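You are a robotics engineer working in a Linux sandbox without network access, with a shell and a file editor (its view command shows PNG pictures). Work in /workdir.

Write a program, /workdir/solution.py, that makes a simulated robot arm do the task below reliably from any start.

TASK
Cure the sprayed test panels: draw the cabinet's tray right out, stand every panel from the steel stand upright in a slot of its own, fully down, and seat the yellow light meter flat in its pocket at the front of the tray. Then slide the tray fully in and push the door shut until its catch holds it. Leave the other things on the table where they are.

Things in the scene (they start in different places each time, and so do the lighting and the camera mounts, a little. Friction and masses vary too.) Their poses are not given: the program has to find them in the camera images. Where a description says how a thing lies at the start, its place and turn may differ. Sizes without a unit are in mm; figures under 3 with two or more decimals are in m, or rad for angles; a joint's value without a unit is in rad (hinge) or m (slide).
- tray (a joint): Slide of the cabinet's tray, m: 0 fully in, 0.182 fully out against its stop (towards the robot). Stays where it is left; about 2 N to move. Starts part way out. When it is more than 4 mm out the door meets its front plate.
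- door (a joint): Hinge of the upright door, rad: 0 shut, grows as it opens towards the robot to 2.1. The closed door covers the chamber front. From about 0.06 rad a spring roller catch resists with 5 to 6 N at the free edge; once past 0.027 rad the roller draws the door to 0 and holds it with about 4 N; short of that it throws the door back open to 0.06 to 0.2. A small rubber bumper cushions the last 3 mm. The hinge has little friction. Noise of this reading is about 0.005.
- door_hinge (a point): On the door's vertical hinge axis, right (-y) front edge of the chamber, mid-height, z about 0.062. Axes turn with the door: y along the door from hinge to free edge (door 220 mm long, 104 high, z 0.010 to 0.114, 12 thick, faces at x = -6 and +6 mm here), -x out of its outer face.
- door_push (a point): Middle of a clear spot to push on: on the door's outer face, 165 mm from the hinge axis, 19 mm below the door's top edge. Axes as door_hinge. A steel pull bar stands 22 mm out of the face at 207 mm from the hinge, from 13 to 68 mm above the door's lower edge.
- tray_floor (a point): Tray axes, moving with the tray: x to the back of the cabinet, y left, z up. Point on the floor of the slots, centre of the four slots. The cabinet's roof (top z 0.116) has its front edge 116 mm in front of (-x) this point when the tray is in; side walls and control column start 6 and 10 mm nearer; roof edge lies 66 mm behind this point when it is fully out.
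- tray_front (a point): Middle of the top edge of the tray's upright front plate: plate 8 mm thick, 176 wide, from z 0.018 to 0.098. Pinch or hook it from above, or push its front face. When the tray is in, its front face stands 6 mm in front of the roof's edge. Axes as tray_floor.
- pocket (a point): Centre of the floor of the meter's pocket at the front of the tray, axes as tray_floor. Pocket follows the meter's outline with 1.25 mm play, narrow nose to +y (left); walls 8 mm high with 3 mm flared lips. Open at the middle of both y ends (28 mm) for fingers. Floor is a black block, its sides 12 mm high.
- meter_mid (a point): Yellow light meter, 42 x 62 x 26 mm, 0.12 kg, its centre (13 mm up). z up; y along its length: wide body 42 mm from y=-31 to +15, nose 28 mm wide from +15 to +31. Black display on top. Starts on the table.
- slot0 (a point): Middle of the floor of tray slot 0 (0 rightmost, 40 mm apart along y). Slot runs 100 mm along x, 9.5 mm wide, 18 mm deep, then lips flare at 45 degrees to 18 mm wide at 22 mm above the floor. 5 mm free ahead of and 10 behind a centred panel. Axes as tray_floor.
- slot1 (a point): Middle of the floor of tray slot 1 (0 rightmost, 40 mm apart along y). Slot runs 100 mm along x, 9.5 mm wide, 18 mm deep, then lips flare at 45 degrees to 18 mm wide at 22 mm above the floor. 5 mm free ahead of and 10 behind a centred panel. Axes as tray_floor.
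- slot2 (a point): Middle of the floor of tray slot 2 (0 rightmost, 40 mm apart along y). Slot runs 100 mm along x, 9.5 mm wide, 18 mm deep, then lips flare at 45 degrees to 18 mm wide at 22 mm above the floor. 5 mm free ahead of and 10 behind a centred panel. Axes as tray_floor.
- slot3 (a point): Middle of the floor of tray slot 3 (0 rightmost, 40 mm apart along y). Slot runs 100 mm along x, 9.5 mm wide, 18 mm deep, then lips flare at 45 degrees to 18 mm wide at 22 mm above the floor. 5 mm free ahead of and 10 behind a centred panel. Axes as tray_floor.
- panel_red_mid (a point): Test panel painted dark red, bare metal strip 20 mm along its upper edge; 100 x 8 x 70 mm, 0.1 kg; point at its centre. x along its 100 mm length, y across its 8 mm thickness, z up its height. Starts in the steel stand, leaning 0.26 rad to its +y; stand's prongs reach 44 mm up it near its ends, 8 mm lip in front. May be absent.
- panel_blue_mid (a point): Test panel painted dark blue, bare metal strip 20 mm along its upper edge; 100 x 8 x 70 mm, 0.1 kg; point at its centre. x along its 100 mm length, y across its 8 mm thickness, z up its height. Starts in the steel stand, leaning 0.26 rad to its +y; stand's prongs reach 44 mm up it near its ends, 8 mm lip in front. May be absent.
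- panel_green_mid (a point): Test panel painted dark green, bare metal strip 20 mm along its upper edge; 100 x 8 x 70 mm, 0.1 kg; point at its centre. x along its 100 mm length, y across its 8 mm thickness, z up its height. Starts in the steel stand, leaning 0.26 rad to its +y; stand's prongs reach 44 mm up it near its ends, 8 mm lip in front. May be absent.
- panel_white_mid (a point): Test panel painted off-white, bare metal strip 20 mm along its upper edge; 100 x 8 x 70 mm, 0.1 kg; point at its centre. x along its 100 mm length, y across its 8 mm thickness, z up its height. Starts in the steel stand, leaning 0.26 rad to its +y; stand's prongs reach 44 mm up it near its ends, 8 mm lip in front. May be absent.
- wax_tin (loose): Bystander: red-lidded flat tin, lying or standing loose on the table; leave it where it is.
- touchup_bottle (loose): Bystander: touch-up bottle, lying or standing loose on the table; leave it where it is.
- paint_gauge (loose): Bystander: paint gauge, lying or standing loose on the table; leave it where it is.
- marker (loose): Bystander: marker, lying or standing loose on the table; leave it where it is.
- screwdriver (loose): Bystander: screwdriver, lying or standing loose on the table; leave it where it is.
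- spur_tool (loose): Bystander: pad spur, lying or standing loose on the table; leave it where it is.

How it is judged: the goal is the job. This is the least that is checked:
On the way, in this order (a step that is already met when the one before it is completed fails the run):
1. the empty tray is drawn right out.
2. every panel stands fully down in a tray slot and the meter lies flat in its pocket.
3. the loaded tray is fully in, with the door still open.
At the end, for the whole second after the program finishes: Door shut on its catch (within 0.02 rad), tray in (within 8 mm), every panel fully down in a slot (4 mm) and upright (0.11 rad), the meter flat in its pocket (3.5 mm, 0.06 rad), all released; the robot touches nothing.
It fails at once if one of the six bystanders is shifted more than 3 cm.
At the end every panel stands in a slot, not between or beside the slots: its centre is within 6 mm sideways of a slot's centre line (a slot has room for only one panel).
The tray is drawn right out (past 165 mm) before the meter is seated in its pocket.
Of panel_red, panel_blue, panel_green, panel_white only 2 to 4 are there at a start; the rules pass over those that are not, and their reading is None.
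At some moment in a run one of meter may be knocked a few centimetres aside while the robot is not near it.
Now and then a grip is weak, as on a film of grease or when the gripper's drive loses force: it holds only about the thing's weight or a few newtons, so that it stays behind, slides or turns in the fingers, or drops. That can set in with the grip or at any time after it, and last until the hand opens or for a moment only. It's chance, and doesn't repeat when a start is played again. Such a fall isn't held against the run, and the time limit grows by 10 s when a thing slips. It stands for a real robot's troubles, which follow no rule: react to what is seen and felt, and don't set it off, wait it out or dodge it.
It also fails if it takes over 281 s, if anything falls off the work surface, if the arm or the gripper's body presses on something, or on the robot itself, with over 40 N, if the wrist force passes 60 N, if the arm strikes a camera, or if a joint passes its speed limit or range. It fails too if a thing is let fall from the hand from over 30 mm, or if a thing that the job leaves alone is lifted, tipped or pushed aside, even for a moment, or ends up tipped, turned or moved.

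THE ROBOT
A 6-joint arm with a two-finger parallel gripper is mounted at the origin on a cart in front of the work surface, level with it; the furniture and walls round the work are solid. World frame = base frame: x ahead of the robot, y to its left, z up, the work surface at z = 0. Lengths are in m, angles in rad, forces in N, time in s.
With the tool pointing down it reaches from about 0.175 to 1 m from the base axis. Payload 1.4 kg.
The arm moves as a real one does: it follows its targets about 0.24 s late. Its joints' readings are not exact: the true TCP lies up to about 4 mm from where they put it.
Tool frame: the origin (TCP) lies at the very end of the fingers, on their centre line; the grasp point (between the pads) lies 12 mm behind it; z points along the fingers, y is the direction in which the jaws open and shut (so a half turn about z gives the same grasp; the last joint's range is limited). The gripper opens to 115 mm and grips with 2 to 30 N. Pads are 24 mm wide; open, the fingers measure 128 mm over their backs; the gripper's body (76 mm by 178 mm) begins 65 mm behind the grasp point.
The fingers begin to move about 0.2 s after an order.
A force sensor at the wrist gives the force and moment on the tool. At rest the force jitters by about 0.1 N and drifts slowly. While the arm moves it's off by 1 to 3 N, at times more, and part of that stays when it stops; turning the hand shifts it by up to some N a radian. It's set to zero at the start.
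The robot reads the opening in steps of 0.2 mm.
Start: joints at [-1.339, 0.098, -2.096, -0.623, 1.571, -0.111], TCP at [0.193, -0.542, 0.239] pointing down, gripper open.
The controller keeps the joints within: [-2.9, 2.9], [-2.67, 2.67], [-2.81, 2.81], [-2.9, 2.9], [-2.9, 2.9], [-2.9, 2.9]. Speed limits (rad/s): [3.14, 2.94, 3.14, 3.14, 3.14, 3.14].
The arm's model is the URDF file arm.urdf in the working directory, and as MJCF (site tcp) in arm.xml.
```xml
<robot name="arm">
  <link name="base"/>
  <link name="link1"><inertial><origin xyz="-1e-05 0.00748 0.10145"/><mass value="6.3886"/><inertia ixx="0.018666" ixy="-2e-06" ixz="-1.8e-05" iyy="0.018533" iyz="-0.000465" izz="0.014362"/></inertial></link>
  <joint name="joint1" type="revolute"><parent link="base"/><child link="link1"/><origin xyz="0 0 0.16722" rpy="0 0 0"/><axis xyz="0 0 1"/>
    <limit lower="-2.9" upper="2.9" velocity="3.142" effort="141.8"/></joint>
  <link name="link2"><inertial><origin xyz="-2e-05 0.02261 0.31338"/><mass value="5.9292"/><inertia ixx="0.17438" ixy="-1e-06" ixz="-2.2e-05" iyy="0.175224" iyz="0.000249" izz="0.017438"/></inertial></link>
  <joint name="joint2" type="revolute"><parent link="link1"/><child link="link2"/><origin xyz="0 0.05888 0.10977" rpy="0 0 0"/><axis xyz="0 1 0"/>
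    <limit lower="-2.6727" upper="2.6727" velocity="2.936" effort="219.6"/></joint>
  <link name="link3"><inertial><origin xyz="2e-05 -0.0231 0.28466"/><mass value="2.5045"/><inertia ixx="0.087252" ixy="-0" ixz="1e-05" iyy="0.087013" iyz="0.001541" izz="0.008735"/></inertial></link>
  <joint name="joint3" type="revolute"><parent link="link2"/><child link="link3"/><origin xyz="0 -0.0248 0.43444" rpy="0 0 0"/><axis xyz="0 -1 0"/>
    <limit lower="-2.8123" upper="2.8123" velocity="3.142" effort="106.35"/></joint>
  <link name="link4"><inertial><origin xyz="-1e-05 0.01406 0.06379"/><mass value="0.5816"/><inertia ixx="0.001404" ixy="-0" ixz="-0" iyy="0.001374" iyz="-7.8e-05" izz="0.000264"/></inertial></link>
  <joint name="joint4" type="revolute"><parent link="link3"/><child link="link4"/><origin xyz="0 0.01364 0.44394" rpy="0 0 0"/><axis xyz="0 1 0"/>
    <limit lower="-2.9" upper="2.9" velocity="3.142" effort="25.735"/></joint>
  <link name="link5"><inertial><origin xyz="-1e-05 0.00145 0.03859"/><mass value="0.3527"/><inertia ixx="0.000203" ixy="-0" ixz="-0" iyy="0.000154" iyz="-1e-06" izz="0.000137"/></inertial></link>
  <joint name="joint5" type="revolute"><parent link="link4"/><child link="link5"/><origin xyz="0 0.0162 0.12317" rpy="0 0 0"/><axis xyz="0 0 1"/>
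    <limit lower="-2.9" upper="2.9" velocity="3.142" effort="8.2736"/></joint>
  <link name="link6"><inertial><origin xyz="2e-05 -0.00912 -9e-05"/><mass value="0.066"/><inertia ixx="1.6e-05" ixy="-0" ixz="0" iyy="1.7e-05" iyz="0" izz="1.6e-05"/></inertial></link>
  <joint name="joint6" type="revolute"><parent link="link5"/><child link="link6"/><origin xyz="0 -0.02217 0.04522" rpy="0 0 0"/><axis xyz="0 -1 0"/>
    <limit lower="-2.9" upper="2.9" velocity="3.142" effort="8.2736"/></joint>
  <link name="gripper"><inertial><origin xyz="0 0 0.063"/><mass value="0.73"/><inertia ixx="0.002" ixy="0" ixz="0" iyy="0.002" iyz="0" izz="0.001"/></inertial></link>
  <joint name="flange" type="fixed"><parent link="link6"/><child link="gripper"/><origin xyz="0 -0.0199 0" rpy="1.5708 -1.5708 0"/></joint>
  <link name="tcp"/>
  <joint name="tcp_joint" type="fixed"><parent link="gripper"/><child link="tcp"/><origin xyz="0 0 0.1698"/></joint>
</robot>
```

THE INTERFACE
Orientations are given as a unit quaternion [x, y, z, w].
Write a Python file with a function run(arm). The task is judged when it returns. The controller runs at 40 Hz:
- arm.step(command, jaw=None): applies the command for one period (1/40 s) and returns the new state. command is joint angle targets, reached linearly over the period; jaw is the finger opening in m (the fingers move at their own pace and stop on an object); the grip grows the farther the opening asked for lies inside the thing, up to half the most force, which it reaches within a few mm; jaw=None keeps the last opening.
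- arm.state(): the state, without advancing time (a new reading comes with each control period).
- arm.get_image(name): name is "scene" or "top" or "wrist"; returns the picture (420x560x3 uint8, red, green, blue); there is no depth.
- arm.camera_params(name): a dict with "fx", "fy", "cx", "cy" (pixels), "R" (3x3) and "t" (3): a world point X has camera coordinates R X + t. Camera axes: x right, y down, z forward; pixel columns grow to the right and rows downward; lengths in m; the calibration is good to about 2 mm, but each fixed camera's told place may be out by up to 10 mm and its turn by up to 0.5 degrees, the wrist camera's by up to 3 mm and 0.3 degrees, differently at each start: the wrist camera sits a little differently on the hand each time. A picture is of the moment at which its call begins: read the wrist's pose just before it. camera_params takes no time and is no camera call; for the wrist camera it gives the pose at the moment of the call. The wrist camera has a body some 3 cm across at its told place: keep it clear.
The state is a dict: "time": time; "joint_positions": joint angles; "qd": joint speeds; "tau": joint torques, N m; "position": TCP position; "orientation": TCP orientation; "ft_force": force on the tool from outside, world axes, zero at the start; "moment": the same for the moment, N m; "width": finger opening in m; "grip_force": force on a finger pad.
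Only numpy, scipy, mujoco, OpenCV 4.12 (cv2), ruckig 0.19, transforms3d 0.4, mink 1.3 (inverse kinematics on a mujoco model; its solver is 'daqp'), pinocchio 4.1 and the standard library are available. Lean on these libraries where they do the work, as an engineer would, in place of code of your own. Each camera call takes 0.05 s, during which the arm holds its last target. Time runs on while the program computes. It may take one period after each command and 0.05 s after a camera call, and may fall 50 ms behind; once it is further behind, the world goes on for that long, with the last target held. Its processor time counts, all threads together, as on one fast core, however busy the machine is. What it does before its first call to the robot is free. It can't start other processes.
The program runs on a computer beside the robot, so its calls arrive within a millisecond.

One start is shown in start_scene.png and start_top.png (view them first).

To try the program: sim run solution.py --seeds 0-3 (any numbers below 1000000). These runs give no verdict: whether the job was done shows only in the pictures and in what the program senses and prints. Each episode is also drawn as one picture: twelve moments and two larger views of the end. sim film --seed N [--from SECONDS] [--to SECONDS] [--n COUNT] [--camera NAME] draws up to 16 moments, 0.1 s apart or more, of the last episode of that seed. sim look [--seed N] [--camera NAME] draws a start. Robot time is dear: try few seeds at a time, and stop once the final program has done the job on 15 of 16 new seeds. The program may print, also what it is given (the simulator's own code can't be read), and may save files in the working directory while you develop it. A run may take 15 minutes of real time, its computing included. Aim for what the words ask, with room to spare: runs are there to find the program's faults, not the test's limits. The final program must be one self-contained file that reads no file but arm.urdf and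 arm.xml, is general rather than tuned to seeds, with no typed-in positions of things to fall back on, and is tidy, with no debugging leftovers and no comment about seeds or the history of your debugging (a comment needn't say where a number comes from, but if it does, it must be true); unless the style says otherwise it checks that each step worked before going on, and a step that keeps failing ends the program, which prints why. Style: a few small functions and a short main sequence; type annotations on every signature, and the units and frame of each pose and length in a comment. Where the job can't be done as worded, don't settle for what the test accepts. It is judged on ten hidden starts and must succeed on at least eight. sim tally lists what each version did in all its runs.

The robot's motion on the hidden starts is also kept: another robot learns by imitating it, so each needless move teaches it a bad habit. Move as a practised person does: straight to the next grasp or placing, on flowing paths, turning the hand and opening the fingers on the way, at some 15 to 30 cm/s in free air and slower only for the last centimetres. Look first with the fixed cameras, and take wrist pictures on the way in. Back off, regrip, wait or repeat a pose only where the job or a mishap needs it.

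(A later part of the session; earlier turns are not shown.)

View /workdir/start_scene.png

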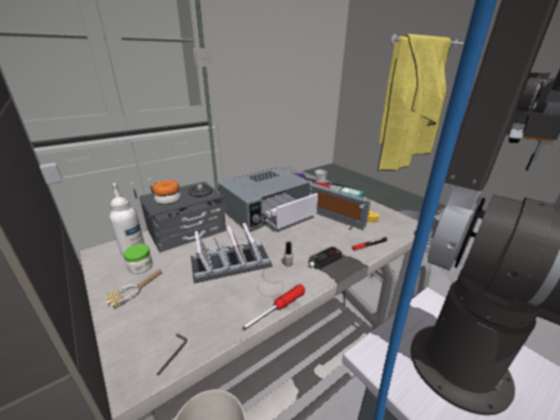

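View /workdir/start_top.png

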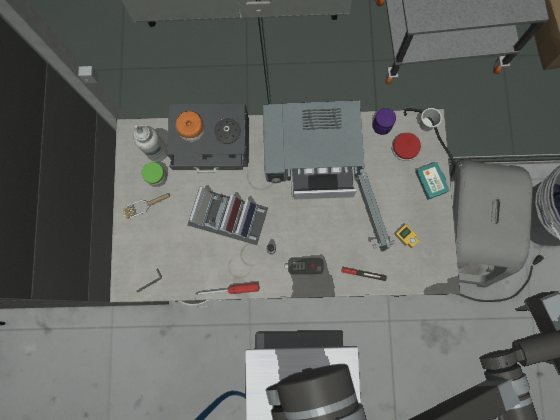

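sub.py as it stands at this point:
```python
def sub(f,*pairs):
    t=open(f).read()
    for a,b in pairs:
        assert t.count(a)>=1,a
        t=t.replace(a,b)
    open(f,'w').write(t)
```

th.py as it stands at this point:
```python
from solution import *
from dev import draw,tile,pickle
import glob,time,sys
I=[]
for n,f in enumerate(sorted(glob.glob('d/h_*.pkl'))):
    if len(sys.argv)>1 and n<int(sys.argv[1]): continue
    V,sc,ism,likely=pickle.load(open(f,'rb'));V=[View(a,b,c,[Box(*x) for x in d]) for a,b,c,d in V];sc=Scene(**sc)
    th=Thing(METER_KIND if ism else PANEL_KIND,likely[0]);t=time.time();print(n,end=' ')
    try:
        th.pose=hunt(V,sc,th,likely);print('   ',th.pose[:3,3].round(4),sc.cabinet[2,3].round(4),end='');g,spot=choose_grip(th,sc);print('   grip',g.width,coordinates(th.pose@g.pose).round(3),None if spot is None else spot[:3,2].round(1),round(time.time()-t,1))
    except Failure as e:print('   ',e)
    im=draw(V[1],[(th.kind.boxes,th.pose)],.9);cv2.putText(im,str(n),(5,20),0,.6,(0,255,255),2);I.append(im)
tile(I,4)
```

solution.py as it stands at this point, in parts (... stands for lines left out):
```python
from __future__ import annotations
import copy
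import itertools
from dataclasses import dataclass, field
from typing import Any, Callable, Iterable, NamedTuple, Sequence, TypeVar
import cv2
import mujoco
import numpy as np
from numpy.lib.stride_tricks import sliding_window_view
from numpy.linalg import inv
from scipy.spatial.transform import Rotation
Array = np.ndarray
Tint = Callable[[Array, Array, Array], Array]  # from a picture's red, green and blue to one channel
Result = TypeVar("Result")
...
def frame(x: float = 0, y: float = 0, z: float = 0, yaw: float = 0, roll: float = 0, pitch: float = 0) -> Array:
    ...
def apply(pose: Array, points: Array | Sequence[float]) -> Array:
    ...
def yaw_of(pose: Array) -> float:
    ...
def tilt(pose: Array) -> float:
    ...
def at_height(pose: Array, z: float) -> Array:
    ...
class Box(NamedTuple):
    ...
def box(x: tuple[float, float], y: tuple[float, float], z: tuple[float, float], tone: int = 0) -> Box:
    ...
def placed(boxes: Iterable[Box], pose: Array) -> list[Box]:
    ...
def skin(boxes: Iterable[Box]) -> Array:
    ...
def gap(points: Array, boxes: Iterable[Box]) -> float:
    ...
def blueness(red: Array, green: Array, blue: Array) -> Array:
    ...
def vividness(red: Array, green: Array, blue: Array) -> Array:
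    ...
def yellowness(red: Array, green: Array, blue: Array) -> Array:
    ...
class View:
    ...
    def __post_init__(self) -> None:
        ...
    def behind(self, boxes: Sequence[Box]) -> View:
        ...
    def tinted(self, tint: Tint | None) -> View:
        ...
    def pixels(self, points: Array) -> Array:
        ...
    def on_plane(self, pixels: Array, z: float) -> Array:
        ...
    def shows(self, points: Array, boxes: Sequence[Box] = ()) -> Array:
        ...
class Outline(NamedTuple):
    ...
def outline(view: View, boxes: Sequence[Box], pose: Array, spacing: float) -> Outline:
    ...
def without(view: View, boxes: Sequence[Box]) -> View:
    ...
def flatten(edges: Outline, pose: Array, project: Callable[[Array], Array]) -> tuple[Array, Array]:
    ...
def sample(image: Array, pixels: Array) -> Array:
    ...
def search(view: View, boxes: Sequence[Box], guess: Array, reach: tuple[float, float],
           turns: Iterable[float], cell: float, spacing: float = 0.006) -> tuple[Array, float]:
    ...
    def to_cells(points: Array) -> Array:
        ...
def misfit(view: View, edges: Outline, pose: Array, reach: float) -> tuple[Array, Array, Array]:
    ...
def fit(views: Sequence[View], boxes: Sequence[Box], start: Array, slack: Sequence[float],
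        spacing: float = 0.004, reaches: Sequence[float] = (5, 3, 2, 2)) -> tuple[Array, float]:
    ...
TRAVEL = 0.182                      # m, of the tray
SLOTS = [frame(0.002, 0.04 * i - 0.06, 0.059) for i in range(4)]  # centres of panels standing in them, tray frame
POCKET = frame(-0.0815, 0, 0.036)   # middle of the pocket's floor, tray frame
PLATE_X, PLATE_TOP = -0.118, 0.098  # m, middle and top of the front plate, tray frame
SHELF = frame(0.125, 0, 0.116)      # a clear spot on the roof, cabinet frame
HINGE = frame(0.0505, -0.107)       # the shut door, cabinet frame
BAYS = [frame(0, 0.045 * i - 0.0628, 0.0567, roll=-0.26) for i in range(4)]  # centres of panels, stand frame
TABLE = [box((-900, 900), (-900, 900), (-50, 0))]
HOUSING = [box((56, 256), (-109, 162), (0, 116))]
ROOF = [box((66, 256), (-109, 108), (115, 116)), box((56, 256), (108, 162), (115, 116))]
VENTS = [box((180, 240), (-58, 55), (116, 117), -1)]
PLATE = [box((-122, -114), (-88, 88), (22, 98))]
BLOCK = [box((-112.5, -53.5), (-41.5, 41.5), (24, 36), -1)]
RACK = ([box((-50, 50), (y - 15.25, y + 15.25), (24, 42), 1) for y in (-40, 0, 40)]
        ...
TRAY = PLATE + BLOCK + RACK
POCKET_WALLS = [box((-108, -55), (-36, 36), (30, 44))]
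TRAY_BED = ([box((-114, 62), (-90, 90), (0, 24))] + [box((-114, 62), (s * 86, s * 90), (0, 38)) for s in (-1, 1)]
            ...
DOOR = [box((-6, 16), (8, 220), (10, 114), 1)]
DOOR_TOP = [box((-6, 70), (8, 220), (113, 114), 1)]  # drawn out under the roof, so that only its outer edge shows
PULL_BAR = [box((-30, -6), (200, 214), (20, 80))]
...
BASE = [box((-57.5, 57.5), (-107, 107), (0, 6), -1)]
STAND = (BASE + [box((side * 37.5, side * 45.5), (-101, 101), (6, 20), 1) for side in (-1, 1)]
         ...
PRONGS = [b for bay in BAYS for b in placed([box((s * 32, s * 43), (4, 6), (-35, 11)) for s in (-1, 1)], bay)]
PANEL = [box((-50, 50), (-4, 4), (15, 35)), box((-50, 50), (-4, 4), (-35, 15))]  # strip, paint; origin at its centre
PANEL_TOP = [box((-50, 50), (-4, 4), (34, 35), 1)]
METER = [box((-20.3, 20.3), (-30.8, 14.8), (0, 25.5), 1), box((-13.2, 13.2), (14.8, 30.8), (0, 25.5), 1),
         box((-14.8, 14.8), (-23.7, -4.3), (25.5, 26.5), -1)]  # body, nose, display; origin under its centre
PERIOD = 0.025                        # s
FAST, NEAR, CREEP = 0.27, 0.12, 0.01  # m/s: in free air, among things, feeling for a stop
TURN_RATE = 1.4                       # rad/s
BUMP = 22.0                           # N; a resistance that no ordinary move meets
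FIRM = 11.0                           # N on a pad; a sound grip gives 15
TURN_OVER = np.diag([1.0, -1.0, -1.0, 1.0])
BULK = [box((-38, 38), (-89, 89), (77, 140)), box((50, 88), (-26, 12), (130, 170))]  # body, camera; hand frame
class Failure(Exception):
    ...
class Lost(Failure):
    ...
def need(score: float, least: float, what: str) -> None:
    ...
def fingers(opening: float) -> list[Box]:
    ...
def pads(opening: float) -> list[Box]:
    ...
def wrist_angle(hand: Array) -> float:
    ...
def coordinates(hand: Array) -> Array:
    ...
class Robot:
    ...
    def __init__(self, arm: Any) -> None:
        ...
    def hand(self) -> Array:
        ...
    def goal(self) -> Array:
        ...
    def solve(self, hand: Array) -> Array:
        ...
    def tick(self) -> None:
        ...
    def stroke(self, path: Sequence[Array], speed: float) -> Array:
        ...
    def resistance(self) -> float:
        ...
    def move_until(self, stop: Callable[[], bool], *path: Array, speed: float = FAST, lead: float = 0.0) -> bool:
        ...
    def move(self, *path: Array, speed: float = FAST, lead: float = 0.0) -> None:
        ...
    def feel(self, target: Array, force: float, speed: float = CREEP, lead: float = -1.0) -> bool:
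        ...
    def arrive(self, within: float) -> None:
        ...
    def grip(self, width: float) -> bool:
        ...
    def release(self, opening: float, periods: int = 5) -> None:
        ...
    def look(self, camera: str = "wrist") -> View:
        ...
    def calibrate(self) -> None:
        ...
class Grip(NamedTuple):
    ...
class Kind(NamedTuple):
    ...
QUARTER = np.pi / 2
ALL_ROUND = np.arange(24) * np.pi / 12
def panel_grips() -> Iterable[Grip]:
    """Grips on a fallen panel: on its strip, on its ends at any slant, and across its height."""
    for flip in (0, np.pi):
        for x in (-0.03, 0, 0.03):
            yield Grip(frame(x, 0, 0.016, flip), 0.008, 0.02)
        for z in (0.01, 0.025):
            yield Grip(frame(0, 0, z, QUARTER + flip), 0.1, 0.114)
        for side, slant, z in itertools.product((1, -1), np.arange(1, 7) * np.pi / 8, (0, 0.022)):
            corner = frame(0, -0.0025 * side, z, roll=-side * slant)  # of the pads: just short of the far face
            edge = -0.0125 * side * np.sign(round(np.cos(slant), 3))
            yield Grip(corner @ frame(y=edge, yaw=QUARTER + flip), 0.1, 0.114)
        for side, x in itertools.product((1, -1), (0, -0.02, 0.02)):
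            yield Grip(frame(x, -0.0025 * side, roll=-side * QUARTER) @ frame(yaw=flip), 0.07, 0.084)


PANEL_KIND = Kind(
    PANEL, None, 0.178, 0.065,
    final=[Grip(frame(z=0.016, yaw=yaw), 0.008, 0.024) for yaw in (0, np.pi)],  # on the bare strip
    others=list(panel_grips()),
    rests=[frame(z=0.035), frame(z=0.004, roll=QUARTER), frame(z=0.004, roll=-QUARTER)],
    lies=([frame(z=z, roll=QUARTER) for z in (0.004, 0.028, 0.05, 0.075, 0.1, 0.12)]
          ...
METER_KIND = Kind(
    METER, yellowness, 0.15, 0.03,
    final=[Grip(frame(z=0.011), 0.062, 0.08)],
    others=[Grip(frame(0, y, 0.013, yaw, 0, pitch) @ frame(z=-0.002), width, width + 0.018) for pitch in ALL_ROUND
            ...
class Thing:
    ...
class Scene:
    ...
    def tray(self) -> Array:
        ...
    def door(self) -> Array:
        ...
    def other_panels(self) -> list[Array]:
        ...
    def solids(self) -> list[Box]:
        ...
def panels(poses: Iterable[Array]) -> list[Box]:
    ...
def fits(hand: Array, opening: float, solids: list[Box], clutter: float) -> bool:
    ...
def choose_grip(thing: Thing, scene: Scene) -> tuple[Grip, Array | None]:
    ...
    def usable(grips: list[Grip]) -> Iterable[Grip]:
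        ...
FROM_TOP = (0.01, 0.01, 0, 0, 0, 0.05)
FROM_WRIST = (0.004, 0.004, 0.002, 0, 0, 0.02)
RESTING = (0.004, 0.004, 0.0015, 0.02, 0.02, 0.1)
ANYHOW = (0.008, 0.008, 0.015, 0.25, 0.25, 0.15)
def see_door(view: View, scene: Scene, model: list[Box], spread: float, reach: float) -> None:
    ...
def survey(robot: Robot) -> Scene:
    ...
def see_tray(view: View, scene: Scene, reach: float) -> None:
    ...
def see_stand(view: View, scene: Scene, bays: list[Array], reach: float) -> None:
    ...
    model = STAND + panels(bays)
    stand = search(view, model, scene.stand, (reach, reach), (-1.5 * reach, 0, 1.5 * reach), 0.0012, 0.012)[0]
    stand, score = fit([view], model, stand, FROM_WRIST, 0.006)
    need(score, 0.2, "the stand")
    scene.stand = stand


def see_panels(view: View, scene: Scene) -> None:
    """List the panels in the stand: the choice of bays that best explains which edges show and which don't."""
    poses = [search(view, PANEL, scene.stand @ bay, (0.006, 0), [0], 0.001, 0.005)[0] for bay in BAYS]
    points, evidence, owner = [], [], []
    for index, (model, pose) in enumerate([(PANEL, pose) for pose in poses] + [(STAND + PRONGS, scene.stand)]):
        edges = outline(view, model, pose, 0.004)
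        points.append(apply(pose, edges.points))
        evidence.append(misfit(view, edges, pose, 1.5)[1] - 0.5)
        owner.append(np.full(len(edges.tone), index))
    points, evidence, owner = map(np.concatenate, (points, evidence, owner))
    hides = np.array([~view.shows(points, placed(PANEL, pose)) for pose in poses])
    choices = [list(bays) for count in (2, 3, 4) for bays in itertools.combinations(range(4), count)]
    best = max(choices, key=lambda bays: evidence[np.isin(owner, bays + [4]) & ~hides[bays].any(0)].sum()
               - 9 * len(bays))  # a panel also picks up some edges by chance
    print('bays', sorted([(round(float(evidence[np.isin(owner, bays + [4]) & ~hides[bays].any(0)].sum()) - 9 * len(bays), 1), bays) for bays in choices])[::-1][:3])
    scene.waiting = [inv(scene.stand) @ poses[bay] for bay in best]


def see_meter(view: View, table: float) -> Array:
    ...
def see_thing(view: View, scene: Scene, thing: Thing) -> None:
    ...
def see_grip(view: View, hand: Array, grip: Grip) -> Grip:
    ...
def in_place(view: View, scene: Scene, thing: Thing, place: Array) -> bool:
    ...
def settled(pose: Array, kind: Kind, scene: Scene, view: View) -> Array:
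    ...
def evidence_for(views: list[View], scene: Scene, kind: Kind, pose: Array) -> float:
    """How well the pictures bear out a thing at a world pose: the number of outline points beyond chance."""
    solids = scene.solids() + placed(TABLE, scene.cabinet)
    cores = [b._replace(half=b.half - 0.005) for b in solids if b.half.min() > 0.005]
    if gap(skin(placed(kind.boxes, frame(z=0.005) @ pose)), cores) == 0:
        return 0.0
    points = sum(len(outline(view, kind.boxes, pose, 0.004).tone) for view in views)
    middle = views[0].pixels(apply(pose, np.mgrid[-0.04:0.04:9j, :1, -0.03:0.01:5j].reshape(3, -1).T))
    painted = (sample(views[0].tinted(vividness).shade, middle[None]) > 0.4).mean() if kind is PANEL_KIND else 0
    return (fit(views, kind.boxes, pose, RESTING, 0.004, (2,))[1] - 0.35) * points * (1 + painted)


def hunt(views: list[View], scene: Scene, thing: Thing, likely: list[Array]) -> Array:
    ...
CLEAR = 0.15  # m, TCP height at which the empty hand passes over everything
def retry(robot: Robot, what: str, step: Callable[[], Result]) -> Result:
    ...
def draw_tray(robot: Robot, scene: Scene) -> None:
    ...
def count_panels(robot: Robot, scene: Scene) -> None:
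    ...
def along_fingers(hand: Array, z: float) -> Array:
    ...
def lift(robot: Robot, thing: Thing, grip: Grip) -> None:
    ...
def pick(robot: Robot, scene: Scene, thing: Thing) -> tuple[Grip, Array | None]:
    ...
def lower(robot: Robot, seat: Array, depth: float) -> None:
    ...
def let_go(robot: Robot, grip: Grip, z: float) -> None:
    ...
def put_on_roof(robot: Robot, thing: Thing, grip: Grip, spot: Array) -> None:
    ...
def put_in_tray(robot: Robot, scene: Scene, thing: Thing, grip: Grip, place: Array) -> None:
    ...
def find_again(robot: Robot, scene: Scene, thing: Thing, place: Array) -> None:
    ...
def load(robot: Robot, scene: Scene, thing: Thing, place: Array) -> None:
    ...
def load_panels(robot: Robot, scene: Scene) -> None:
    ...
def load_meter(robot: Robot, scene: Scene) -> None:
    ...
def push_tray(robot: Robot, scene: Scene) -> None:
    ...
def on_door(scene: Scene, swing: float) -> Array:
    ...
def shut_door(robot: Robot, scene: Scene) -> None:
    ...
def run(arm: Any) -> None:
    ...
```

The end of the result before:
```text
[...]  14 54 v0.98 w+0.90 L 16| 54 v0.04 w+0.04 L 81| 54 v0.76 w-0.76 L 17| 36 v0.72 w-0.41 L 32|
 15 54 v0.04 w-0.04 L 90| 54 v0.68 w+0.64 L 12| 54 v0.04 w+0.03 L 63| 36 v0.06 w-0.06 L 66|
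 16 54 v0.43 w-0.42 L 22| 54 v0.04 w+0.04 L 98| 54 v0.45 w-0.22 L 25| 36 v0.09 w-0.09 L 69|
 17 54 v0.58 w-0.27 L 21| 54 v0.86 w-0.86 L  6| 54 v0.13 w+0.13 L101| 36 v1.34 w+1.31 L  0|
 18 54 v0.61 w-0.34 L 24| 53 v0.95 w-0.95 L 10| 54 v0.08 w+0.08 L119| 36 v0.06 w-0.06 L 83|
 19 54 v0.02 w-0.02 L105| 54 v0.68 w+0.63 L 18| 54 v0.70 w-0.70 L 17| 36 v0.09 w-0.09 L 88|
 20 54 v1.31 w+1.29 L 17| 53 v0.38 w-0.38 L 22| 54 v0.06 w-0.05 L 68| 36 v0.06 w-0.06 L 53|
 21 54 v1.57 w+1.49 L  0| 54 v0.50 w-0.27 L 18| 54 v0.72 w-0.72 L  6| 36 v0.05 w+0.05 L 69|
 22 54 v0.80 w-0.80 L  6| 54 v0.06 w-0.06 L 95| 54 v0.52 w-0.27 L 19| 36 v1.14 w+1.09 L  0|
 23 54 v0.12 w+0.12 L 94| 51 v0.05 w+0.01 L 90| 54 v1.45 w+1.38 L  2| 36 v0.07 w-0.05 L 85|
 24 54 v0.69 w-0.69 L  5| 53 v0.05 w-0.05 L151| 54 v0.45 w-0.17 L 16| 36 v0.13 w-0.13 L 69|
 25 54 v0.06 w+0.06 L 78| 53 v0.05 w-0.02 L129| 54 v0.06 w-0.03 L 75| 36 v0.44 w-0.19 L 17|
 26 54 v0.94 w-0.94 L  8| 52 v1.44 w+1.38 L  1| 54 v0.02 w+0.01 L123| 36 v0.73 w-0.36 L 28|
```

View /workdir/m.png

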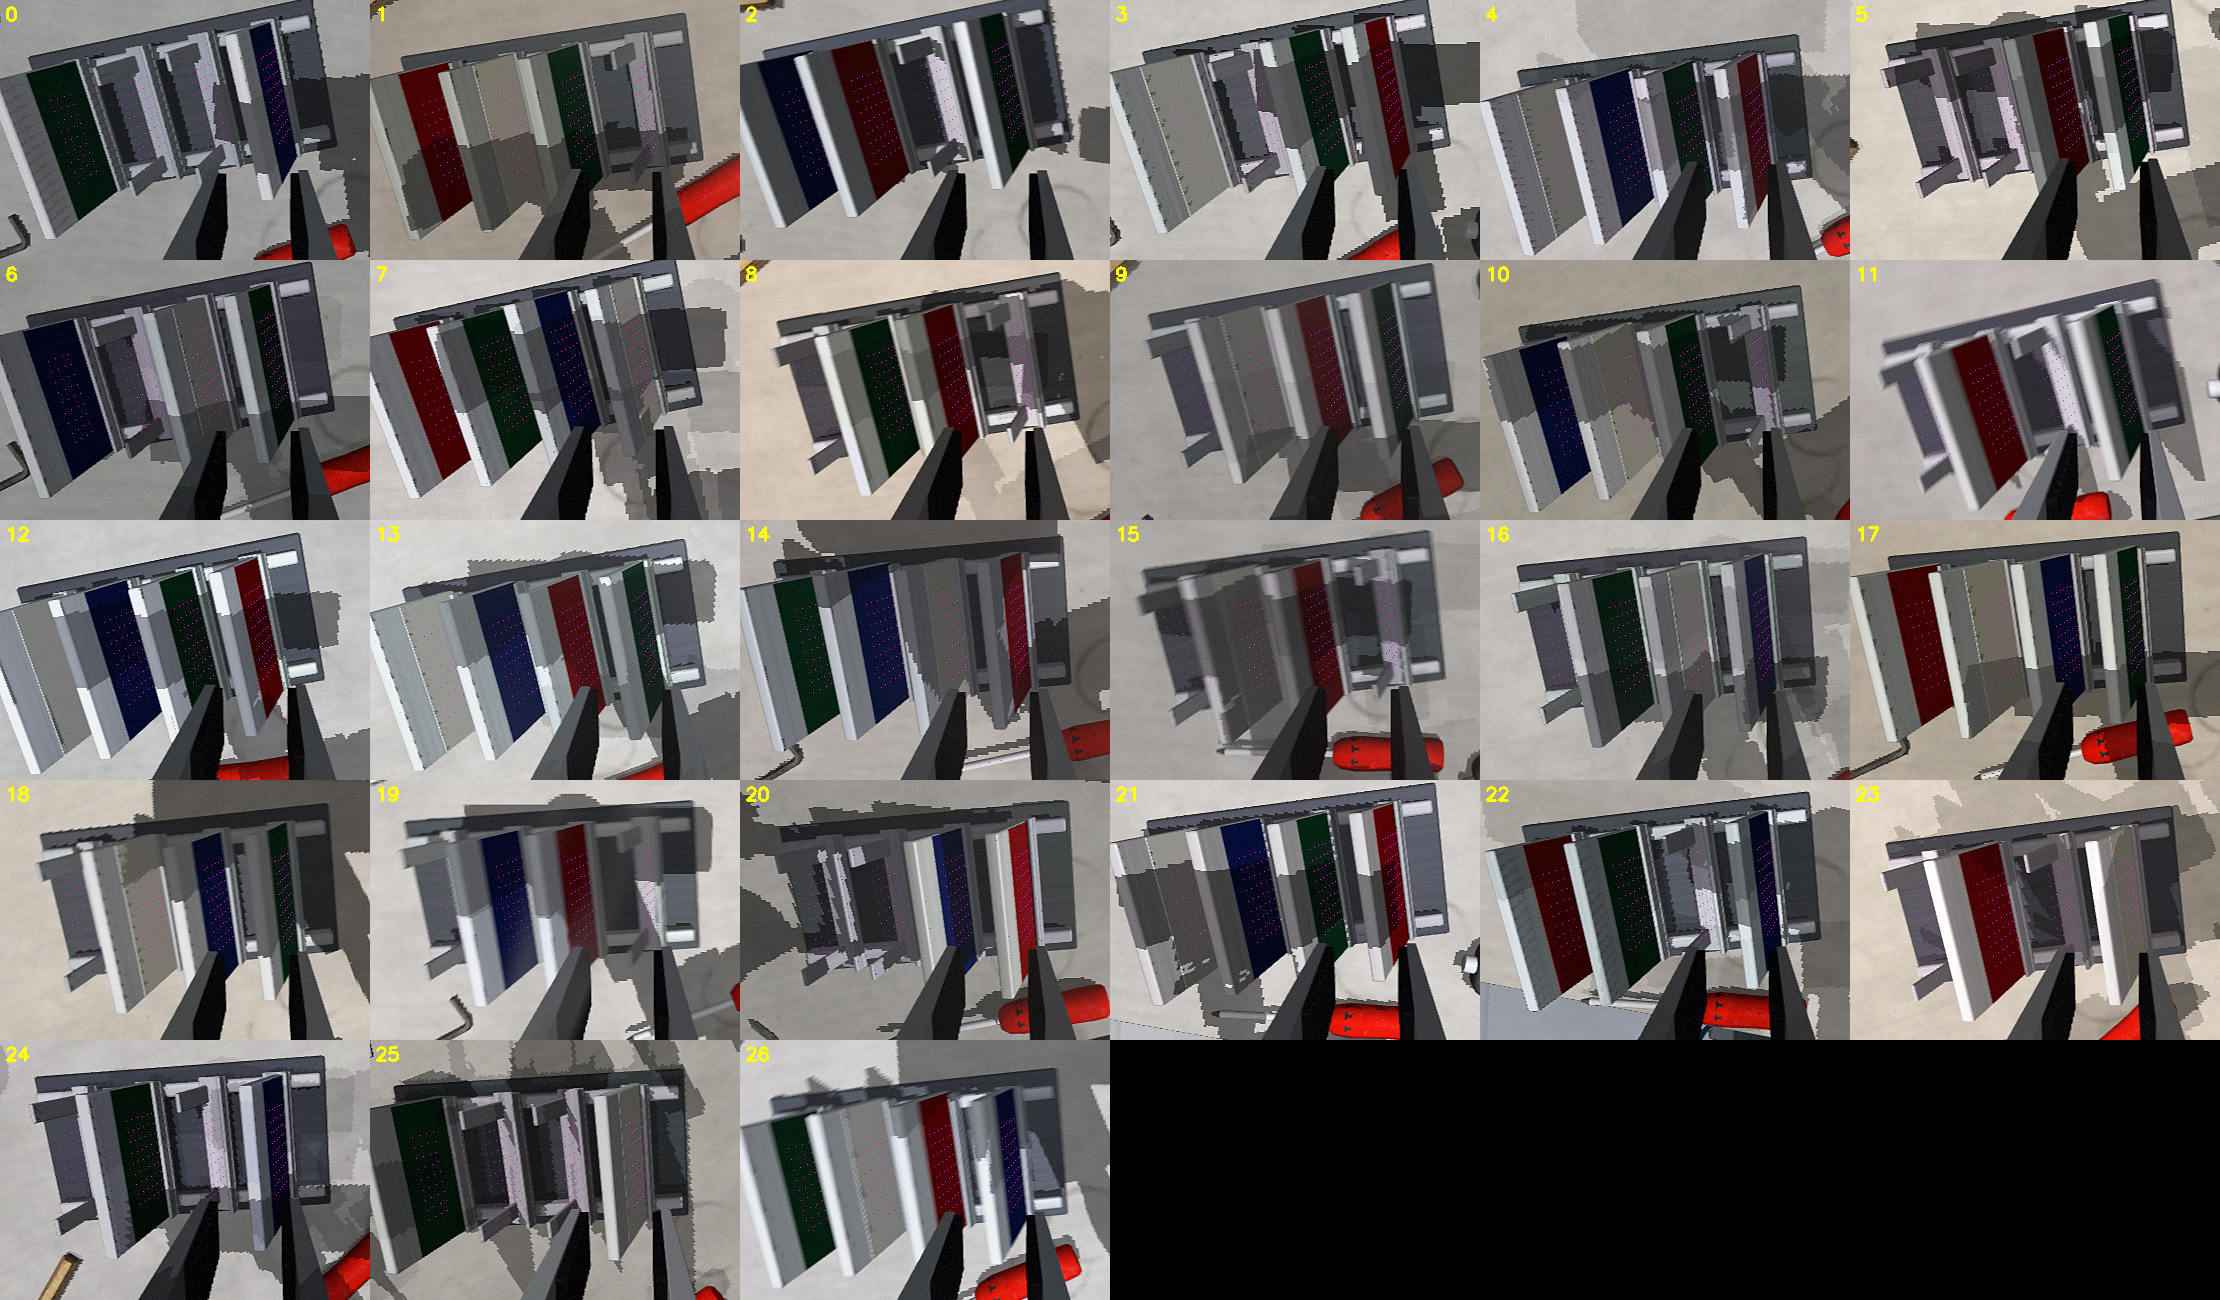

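```bash
cd /workdir; cat > ct2.py <<'P'
from solution import *
import pickle,glob,sys,solution
T=dict(enumerate("03 123 023 013 0123 01 013 0123 12 012 123 02 0123 0123 0123 12 012 0123 012 12 01 0123 023 02 02 03 0123".split()))
for s,t in T.items():
    pics,log,fits=pickle.load(open(f'd/r{s}.pkl','rb'))
    i,_,_,l,po,sc,bx,a,r=[x for x in fits if x[2]=='see_stand' and x[1]=='fit'][0];view=View(pics[i][2],l,po,[Box(*b) for b in sc]);st=r[0]
    poses = [search(view, PANEL, st @ bay, (0.006, 0), [0], 0.001, 0.005)[0] for bay in BAYS]
    points, evidence, owner = [], [], []
    for index, (model, pose) in enumerate([(PANEL, pose) for pose in poses] + [(STAND + PRONGS, st)]):
        edges = outline(view, model, pose, 0.004)
        points.append(apply(pose, edges.points));evidence.append(misfit(view, edges, pose, 1.5)[1] - 0.5);owner.append(np.full(len(edges.tone), index))
    points, evidence, owner = map(np.concatenate, (points, evidence, owner))
    hides = np.array([~view.shows(points, placed(PANEL, pose)) for pose in poses])
    E=lambda bays: evidence[np.isin(owner, bays + [4]) & ~hides[bays].any(0)].sum()-9*len(bays)
    tr=[int(c) for c in t];row=[]
    col=lambda pts: sample(view.rgb.astype(np.float32),view.pixels(pts[view.shows(pts)])[None])[0]
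    ref=np.log(np.median(col(apply(st,np.mgrid[-.03:.03:9j,-.104:-.092:3j,.006:.006:1j].reshape(3,-1).T)),0)+20)
    for k,bay in enumerate(BAYS):
        c=np.log(col(apply(st@bay,np.mgrid[-.028:.028:9j,-.004:-.004:1j,-.026:-.002:5j].reshape(3,-1).T))+20)-ref
        m=np.median(c,0)
        e=E(sorted(set(tr)|{k}))-E([b for b in tr if b!=k])
        row.append('%s e%+4.0f v%.2f w%+.2f|'%('*' if k in tr else ' ',e,np.ptp(m),np.median(c[:,1]-c[:,2])))
    print(str(s).rjust(3),*row)
P
python ct2.py
```

```text
  0 * e +42 v0.69 w-0.60|   e -28 v0.05 w-0.01|   e -43 v0.03 w-0.01| * e +44 v0.50 w+0.30|
  1   e -26 v0.05 w+0.03| * e +25 v0.51 w+0.27| * e +58 v0.16 w+0.10| * e +26 v1.41 w+0.02|
  2 * e +49 v0.43 w+0.32|   e -29 v0.08 w+0.05| * e +67 v1.10 w+0.05| * e +25 v0.17 w-0.13|
  3 * e +38 v1.19 w+0.01| * e +40 v0.60 w+0.31|   e -47 v0.04 w-0.01| * e +47 v0.09 w+0.08|
  4 * e +31 v0.78 w-0.00| * e +18 v0.33 w+0.20| * e +50 v0.70 w-0.57| * e +27 v0.09 w+0.06|
  5 * e +43 v0.46 w+0.30| * e +35 v1.05 w+0.00|   e -33 v0.06 w-0.02|   e -53 v0.02 w-0.02|
  6 * e +37 v0.47 w+0.37| * e +28 v0.13 w+0.12|   e -42 v0.06 w+0.01| * e +35 v0.69 w-0.56|
  7 * e +26 v0.14 w+0.09| * e +34 v0.62 w-0.50| * e +52 v0.56 w+0.38| * e +34 v1.39 w+0.04|
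  8   e -24 v0.03 w+0.00| * e +27 v1.21 w+0.01| * e +50 v0.51 w+0.34|   e -53 v0.01 w+0.02|
  9 * e +38 v0.17 w+0.17| * e +32 v0.67 w+0.06| * e +45 v0.13 w+0.10|   e -46 v0.01 w+0.03|
 10   e -20 v0.03 w-0.02| * e +26 v0.48 w+0.28| * e +53 v0.14 w+0.08| * e +19 v0.80 w-0.53|
 11 * e +32 v0.58 w+0.34|   e -15 v0.07 w+0.07| * e +38 v1.27 w+0.09|   e -41 v0.07 w+0.07|
 12 * e +41 v1.28 w+0.09| * e +41 v0.53 w+0.35| * e +52 v0.73 w-0.62| * e +27 v0.11 w+0.07|
 13 * e +40 v0.32 w+0.22| * e +29 v0.93 w+0.03| * e +54 v0.65 w-0.46| * e +31 v0.11 w+0.09|
 14 * e +39 v0.98 w-0.01| * e +27 v0.08 w+0.07| * e +62 v0.71 w-0.57| * e +18 v0.65 w+0.30|
 15   e -20 v0.06 w+0.02| * e +18 v0.70 w+0.03| * e +29 v0.14 w+0.08|   e -40 v0.03 w+0.01|
 16 * e +34 v0.37 w-0.31| * e +42 v0.10 w+0.10| * e +59 v0.44 w+0.28|   e -46 v0.05 w+0.01|
 17 * e +42 v0.57 w+0.35| * e +51 v0.80 w-0.63| * e +65 v0.19 w+0.12| * e +28 v1.24 w+0.06|
 18 * e +27 v0.59 w+0.33| * e +34 v0.90 w-0.66| * e +56 v0.15 w+0.11|   e -46 v0.01 w+0.01|
 19   e -26 v0.06 w+0.04| * e +28 v0.72 w+0.00| * e +38 v0.53 w-0.50|   e -42 v0.01 w-0.00|
 20 * e +35 v1.33 w-0.02| * e +44 v0.32 w-0.29|   e -35 v0.06 w-0.04|   e -43 v0.02 w-0.03|
 21 * e +38 v1.67 w+0.06| * e +41 v0.50 w+0.39| * e +59 v0.62 w-0.50| * e +22 v0.17 w+0.12|
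 22 * e +36 v0.75 w-0.62|   e -22 v0.04 w+0.03| * e +49 v0.53 w+0.32| * e +29 v1.06 w+0.05|
 23 * e +22 v0.15 w+0.15|   e -23 v0.06 w+0.03| * e +58 v1.42 w+0.06|   e -50 v0.01 w+0.01|
 24 * e +36 v0.58 w-0.50|   e -19 v0.09 w+0.05| * e +55 v0.45 w+0.37|   e -41 v0.02 w+0.02|
 25 * e +38 v0.13 w+0.07|   e  -8 v0.07 w-0.02|   e -35 v0.07 w-0.02| * e +32 v0.43 w+0.31|
 26 * e +34 v0.86 w-0.66| * e +25 v1.52 w+0.09| * e +55 v0.14 w+0.12| * e  +5 v0.65 w+0.38|
```

```bash
cd /workdir; python - <<'P'
from sub import sub
sub('job.py',('''def see_panels(view: View, scene: Scene) -> None:
    """List the panels in the stand: the choice of bays that best explains which edges show and which don't."""
''','''def paint(view: View, panel: Array) -> float:
    """How vivid the picture is where a panel at this world pose has its paint: under 0.15 on steel and table."""
    face = apply(panel, np.mgrid[-0.028:0.028:9j, :1, -0.026:0.004:5j].reshape(3, -1).T)
    return float(np.median(vividness(*np.float32(sample(view.rgb, view.pixels(face)[None])[0].T))))


def see_panels(view: View, scene: Scene) -> None:
    """List the panels in the stand: the choice of bays that best explains the edges and the colours seen."""
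'''),
('''    best = max(choices, key=lambda bays: evidence[np.isin(owner, bays + [4]) & ~hides[bays].any(0)].sum()
               - 9 * len(bays))  # a panel also picks up some edges by chance
''','''    colour = np.array([100 * max(paint(view, pose) - 0.15, 0) for pose in poses])
    chance = 14  # what a panel that isn't there picks up from the stand's edges
    best = max(choices, key=lambda bays: evidence[np.isin(owner, bays + [4]) & ~hides[bays].any(0)].sum()
               + (colour[bays] - chance).sum())
'''),("- 9 * len(bays), 1)","+ (colour[bays] - chance).sum(), 1)"),
('''    middle = views[0].pixels(apply(pose, np.mgrid[-0.04:0.04:9j, :1, -0.03:0.01:5j].reshape(3, -1).T))
    painted = (sample(views[0].tinted(vividness).shade, middle[None]) > 0.4).mean() if kind is PANEL_KIND else 0
''','''    painted = kind is PANEL_KIND and paint(views[0], pose) > 0.3
'''))
P
cat vis.py mod.py rob.py job.py > solution.py; cat > ct3.py <<'P'
from solution import *
import pickle
T=dict(enumerate("03 123 023 013 0123 01 013 0123 12 012 123 02 0123 0123 0123 12 012 0123 012 12 01 0123 023 02 02 03 0123".split()))
for s,t in T.items():
    pics,log,fits=pickle.load(open(f'd/r{s}.pkl','rb'))
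    i,_,_,l,po,sc,bx,a,r=[x for x in fits if x[2]=='see_stand' and x[1]=='fit'][0];view=View(pics[i][2],l,po,[Box(*b) for b in sc])
    print(t,end=' ');see_panels(view,Scene(np.eye(4),r[0],0,0))
P
python ct3.py | sed 's/np.float64//g'; python - <<'P'
from solution import *
import pickle,glob
V,sc,ism,likely=pickle.load(open(sorted(glob.glob('d/h_*.pkl'))[-1],'rb'));sc=Scene(**sc);S=sc.solids()
pose=sc.cabinet@SHELF@PANEL_KIND.rests[1];print(pose.round(3))
for g in PANEL_KIND.others:
  for nm,p in (('flat',pose),):
    h=p@g.pose;u=sc.cabinet@SHELF@PANEL_KIND.rests[0]@g.pose
    if tilt(h)<.83 and tilt(u)<.83:
        bulk, tips = skin(placed(BULK, h)), skin(placed(fingers(g.opening), h))
        print(coordinates(h).round(3),round(wrist_angle(h),2),bulk[:,2].min().round(3),round(gap(bulk,S),4),round(gap(tips,S),4),fits(u,g.opening,S,0))
P
```

```text
03 bays [((244.8), [0, 3]), ((212.1), [0, 1, 3]), ((196.7), [0, 2, 3])]
123 bays [((198.9), [1, 2, 3]), ((167.4), [0, 1, 2, 3]), ((146.3), [1, 3])]
023 bays [((273.1), [0, 2, 3]), ((239.6), [0, 1, 2, 3]), ((210.2), [0, 2])]
013 bays [((253.3), [0, 1, 3]), ((211.2), [0, 1]), ((201.6), [0, 1, 2, 3])]
0123 bays [((207.0), [0, 1, 2, 3]), ((185.1), [0, 1, 2]), ((176.8), [0, 2, 3])]
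01 bays [((248.0), [0, 1]), ((210.3), [0, 1, 2]), ((189.7), [0, 1, 3])]
013 bays [((199.0), [0, 1, 3]), ((175.8), [0, 3]), ((152.4), [0, 1, 2, 3])]
0123 bays [((313.0), [0, 1, 2, 3]), ((292.4), [1, 2, 3]), ((227.3), [0, 2, 3])]
12 bays [((263.2), [1, 2]), ((234.3), [0, 1, 2]), ((205.1), [1, 2, 3])]
012 bays [((115.0), [0, 1, 2]), ((80.5), [1, 2]), ((75.0), [0, 1])]
123 bays [((170.3), [1, 2, 3]), ((145.1), [0, 1, 2, 3]), ((121.9), [1, 3])]
02 bays [((226.6), [0, 2]), ((206.5), [0, 1, 2]), ((181.1), [0, 2, 3])]
0123 bays [((309.6), [0, 1, 2, 3]), ((287.9), [0, 1, 2]), ((235.0), [0, 2, 3])]
0123 bays [((223.1), [0, 1, 2, 3]), ((197.3), [0, 1, 2]), ((166.2), [1, 2, 3])]
0123 bays [((274.7), [0, 1, 2, 3]), ((252.6), [0, 2, 3]), ((207.0), [0, 1, 2])]
12 bays [((95.5), [1, 2]), ((70.9), [0, 1, 2]), ((50.3), [1, 2, 3])]
012 bays [((168.4), [0, 1, 2]), ((131.9), [0, 2]), ((117.2), [0, 1, 2, 3])]
0123 bays [((325.3), [0, 1, 2, 3]), ((265.0), [0, 1, 3]), ((249.8), [1, 2, 3])]
012 bays [((212.5), [0, 1, 2]), ((161.7), [0, 1, 2, 3]), ((161.4), [0, 1])]
12 bays [((207.7), [1, 2]), ((176.4), [0, 1, 2]), ((160.8), [1, 2, 3])]
01 bays [((262.2), [0, 1]), ((222.7), [0, 1, 2]), ((214.5), [0, 1, 3])]
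0123 bays [((274.9), [0, 1, 2, 3]), ((257.9), [0, 1, 2]), ((204.2), [0, 2, 3])]
023 bays [((320.8), [0, 2, 3]), ((293.8), [0, 1, 2, 3]), ((241.1), [0, 3])]
02 bays [((225.2), [0, 2]), ((197.4), [0, 1, 2]), ((180.6), [1, 2])]
02 bays [((237.6), [0, 2]), ((214.0), [0, 1, 2]), ((191.9), [0, 2, 3])]
03 bays [((143.6), [0, 3]), ((131.0), [0, 1, 3]), ((104.0), [0, 2, 3])]
0123 bays [((311.1), [0, 1, 2, 3]), ((261.1), [0, 1, 3]), ((257.0), [0, 1, 2])]
[[ 0.998 -0.     0.057  0.713]
 [ 0.057  0.    -0.998 -0.101]
 [ 0.     1.     0.     0.119]
 [ 0.     0.     0.     1.   ]]
[ 0.713 -0.11   0.108  1.628  0.    -0.785] -1.87 0.136 0.0202 0.0 True
[ 0.714 -0.132  0.108  1.628  0.    -0.785] -1.9 0.136 0.0205 0.0 True
[ 0.713 -0.11   0.108 -1.513 -0.     0.785] 1.27 0.136 0.0202 0.0 True
[ 0.714 -0.132  0.108 -1.513 -0.     0.785] 1.24 0.136 0.0205 0.0 True
```

```bash
cd /workdir; python - <<'P'
from sub import sub
sub('job.py',("edge = -0.0125 * side","edge = 0.0125 * side"))
P
cat vis.py mod.py rob.py job.py > solution.py; python - <<'P'
from solution import *
for g in PANEL_KIND.others:
    h=PANEL_KIND.rests[1]@g.pose
    if tilt(h)<.83: print(g.width,coordinates(frame(.5)@h).round(3),skin(placed(fingers(g.opening), h))[:,2].min().round(4), round(tilt(g.pose),2))
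P
python th.py
```

```text
0.1 [ 0.5    0.009  0.01   1.571  0.    -0.785] 0.0011 0.79
0.1 [ 0.5   -0.013  0.01   1.571  0.    -0.785] 0.0011 0.79
0.1 [ 0.5    0.012  0.006  1.571  0.    -0.393] 0.0013 1.18
0.1 [ 0.5   -0.01   0.006  1.571  0.    -0.393] 0.0013 1.18
0.1 [ 0.5   -0.     0.002  1.571  0.     0.   ] 0.0015 1.57
0.1 [ 0.5   -0.022  0.002  1.571  0.     0.   ] 0.0015 1.57
0.1 [ 0.5   -0.012  0.006  1.571  0.     0.393] 0.0013 1.96
0.1 [ 0.5   -0.034  0.006  1.571  0.     0.393] 0.0013 1.96
0.1 [ 0.5   -0.009  0.01   1.571 -0.     0.785] 0.0011 2.36
0.1 [ 0.5   -0.031  0.01   1.571 -0.     0.785] 0.0011 2.36
0.07 [ 0.5   -0.     0.002  0.     0.     0.   ] 0.0015 1.57
0.07 [ 0.48  -0.     0.002  0.     0.     0.   ] 0.0015 1.57
0.07 [ 0.52  -0.     0.002  0.     0.     0.   ] 0.0015 1.57
0.1 [ 0.5    0.009  0.01  -1.571 -0.     0.785] 0.0011 0.79
0.1 [ 0.5   -0.013  0.01  -1.571 -0.     0.785] 0.0011 0.79
0.1 [ 0.5    0.012  0.006 -1.571  0.     0.393] 0.0013 1.18
0.1 [ 0.5   -0.01   0.006 -1.571  0.     0.393] 0.0013 1.18
0.1 [ 0.5   -0.     0.002 -1.571  0.     0.   ] 0.0015 1.57
0.1 [ 0.5   -0.022  0.002 -1.571  0.     0.   ] 0.0015 1.57
0.1 [ 0.5   -0.012  0.006 -1.571  0.    -0.393] 0.0013 1.96
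0.1 [ 0.5   -0.034  0.006 -1.571  0.    -0.393] 0.0013 1.96
0.1 [ 0.5   -0.009  0.01  -1.571  0.    -0.785] 0.0011 2.36
0.1 [ 0.5   -0.031  0.01  -1.571  0.    -0.785] 0.0011 2.36
0.07 [ 5.000e-01 -0.000e+00  2.000e-03 -3.142e+00  0.000e+00  0.000e+00] 0.0015 1.57
0.07 [ 4.800e-01 -0.000e+00  2.000e-03 -3.142e+00  0.000e+00  0.000e+00] 0.0015 1.57
0.07 [ 5.200e-01 -0.000e+00  2.000e-03 -3.142e+00  0.000e+00  0.000e+00] 0.0015 1.57
0 likely 0.31 likely 0.0 hunt 139 [0.458 0.151 0.008] [ 0.02 -0.98 -0.22] [90, 94, 108]
    [0.4608 0.1496 0.0156] -0.0006   grip 0.07 [ 0.461  0.15   0.013  0.018  0.22  -0.088] [-0. -1.  0.] 7.3
1 likely 0.0 likely 0.25 hunt 80 [ 0.582 -0.122  0.042] [ 0.02 -1.    0.01] [17, 33, 34]
    [ 0.584  -0.123   0.0485] -0.0002   grip 0.07 [ 0.584 -0.123  0.046  0.018 -0.008  0.012] [ 0. -1.  0.] 7.7
2 likely 0.0 likely 0.64     [ 0.587  -0.0958  0.0572] -0.0016   grip 0.008 [ 0.587 -0.096  0.073  0.041 -0.005 -0.005] None 0.0
3 likely 0.0 likely 0.32 hunt 171 [0.517 0.019 0.024] [ 0.02 -0.71  0.71] [29, 35, 37]
    [0.517  0.0187 0.0243] -0.0009    there is no room to grasp it
4 likely 0.29 likely 0.0 hunt 28 [0.482 0.34  0.033] [-0.18  0.45  0.87] [4, 11, 16]
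    [0.4818 0.3405 0.0331] -0.0016   grip 0.1 [ 0.479  0.34   0.052 -1.461  0.153 -0.094] [0. 0. 1.] 9.2
5 likely 0.0 likely 0.69     [ 0.5926 -0.0786  0.0562] -0.0021   grip 0.008 [ 0.593 -0.079  0.072 -0.03   0.004  0.001] None 0.0
6 likely 0.16 likely 0.48 hunt 78 [0.531 0.164 0.044] [-0.04  0.61  0.79] [20, 24, 29]
    [0.5324 0.1631 0.0471] -0.0021   grip 0.1 [ 0.531  0.166  0.061  1.439 -0.154 -0.149] [0. 0. 1.] 9.7
7 likely 0.02 likely 0.11 hunt 56 [ 0.507 -0.248 -0.003] [-0.04  0.03  1.  ] [36, 36, 36]
    [ 0.5074 -0.2481  0.    ] -0.0021   grip 0.062 [ 0.507 -0.247  0.011 -1.213  0.027  0.485] [0. 0. 1.] 2.9
8 likely 0.02 likely 0.76     [ 0.5105 -0.0856  0.0344] -0.001   grip 0.062 [ 0.51  -0.086  0.045  0.071 -0.003 -0.008] None 0.0
9 likely 0.05 likely 0.0 hunt 81 [ 0.37  -0.349 -0.003] [-0.02 -0.    1.  ] [0, 37, 55]
    [ 0.3713 -0.3485 -0.0004] -0.001   grip 0.062 [ 0.371 -0.349  0.011  0.787 -0.012 -0.017] None 3.9
10 likely 0.35 likely 0.0 hunt 149 [0.54  0.253 0.047] [0.14 0.53 0.84] [56, 61, 67]
    [0.5411 0.2518 0.0512] -0.0008   grip 0.008 [ 0.543  0.26   0.065 -0.297 -0.574 -0.02 ] None 7.2
11 likely 0.29 likely 0.0 hunt 149 [ 0.442  0.087 -0.002] [-0.72 -0.69  0.02] [78, 104, 107]
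    [0.4463 0.0868 0.0068] -0.001   grip 0.07 [ 0.446  0.087  0.004 -0.811 -0.022 -0.061] [ 0. -1.  0.] 6.2
12 likely 0.41 likely 0.48 hunt 38 [ 0.583 -0.04   0.058] [-0.03 -0.1   0.99] [0, 4, 13]
    [ 0.5833 -0.04    0.0584] -0.0009   grip 0.008 [ 0.583 -0.042  0.074 -0.017  0.097 -0.028] None 8.1
13 likely 0.37 likely 0.37 hunt 52 [0.572 0.064 0.003] [ 0.59 -0.8  -0.08] [31, 46, 46]
    [0.5728 0.064  0.0074] -0.0006   grip 0.1 [ 0.58   0.055  0.009 -0.939  0.025 -0.313] [ 0.1 -1.   0. ] 8.6
```

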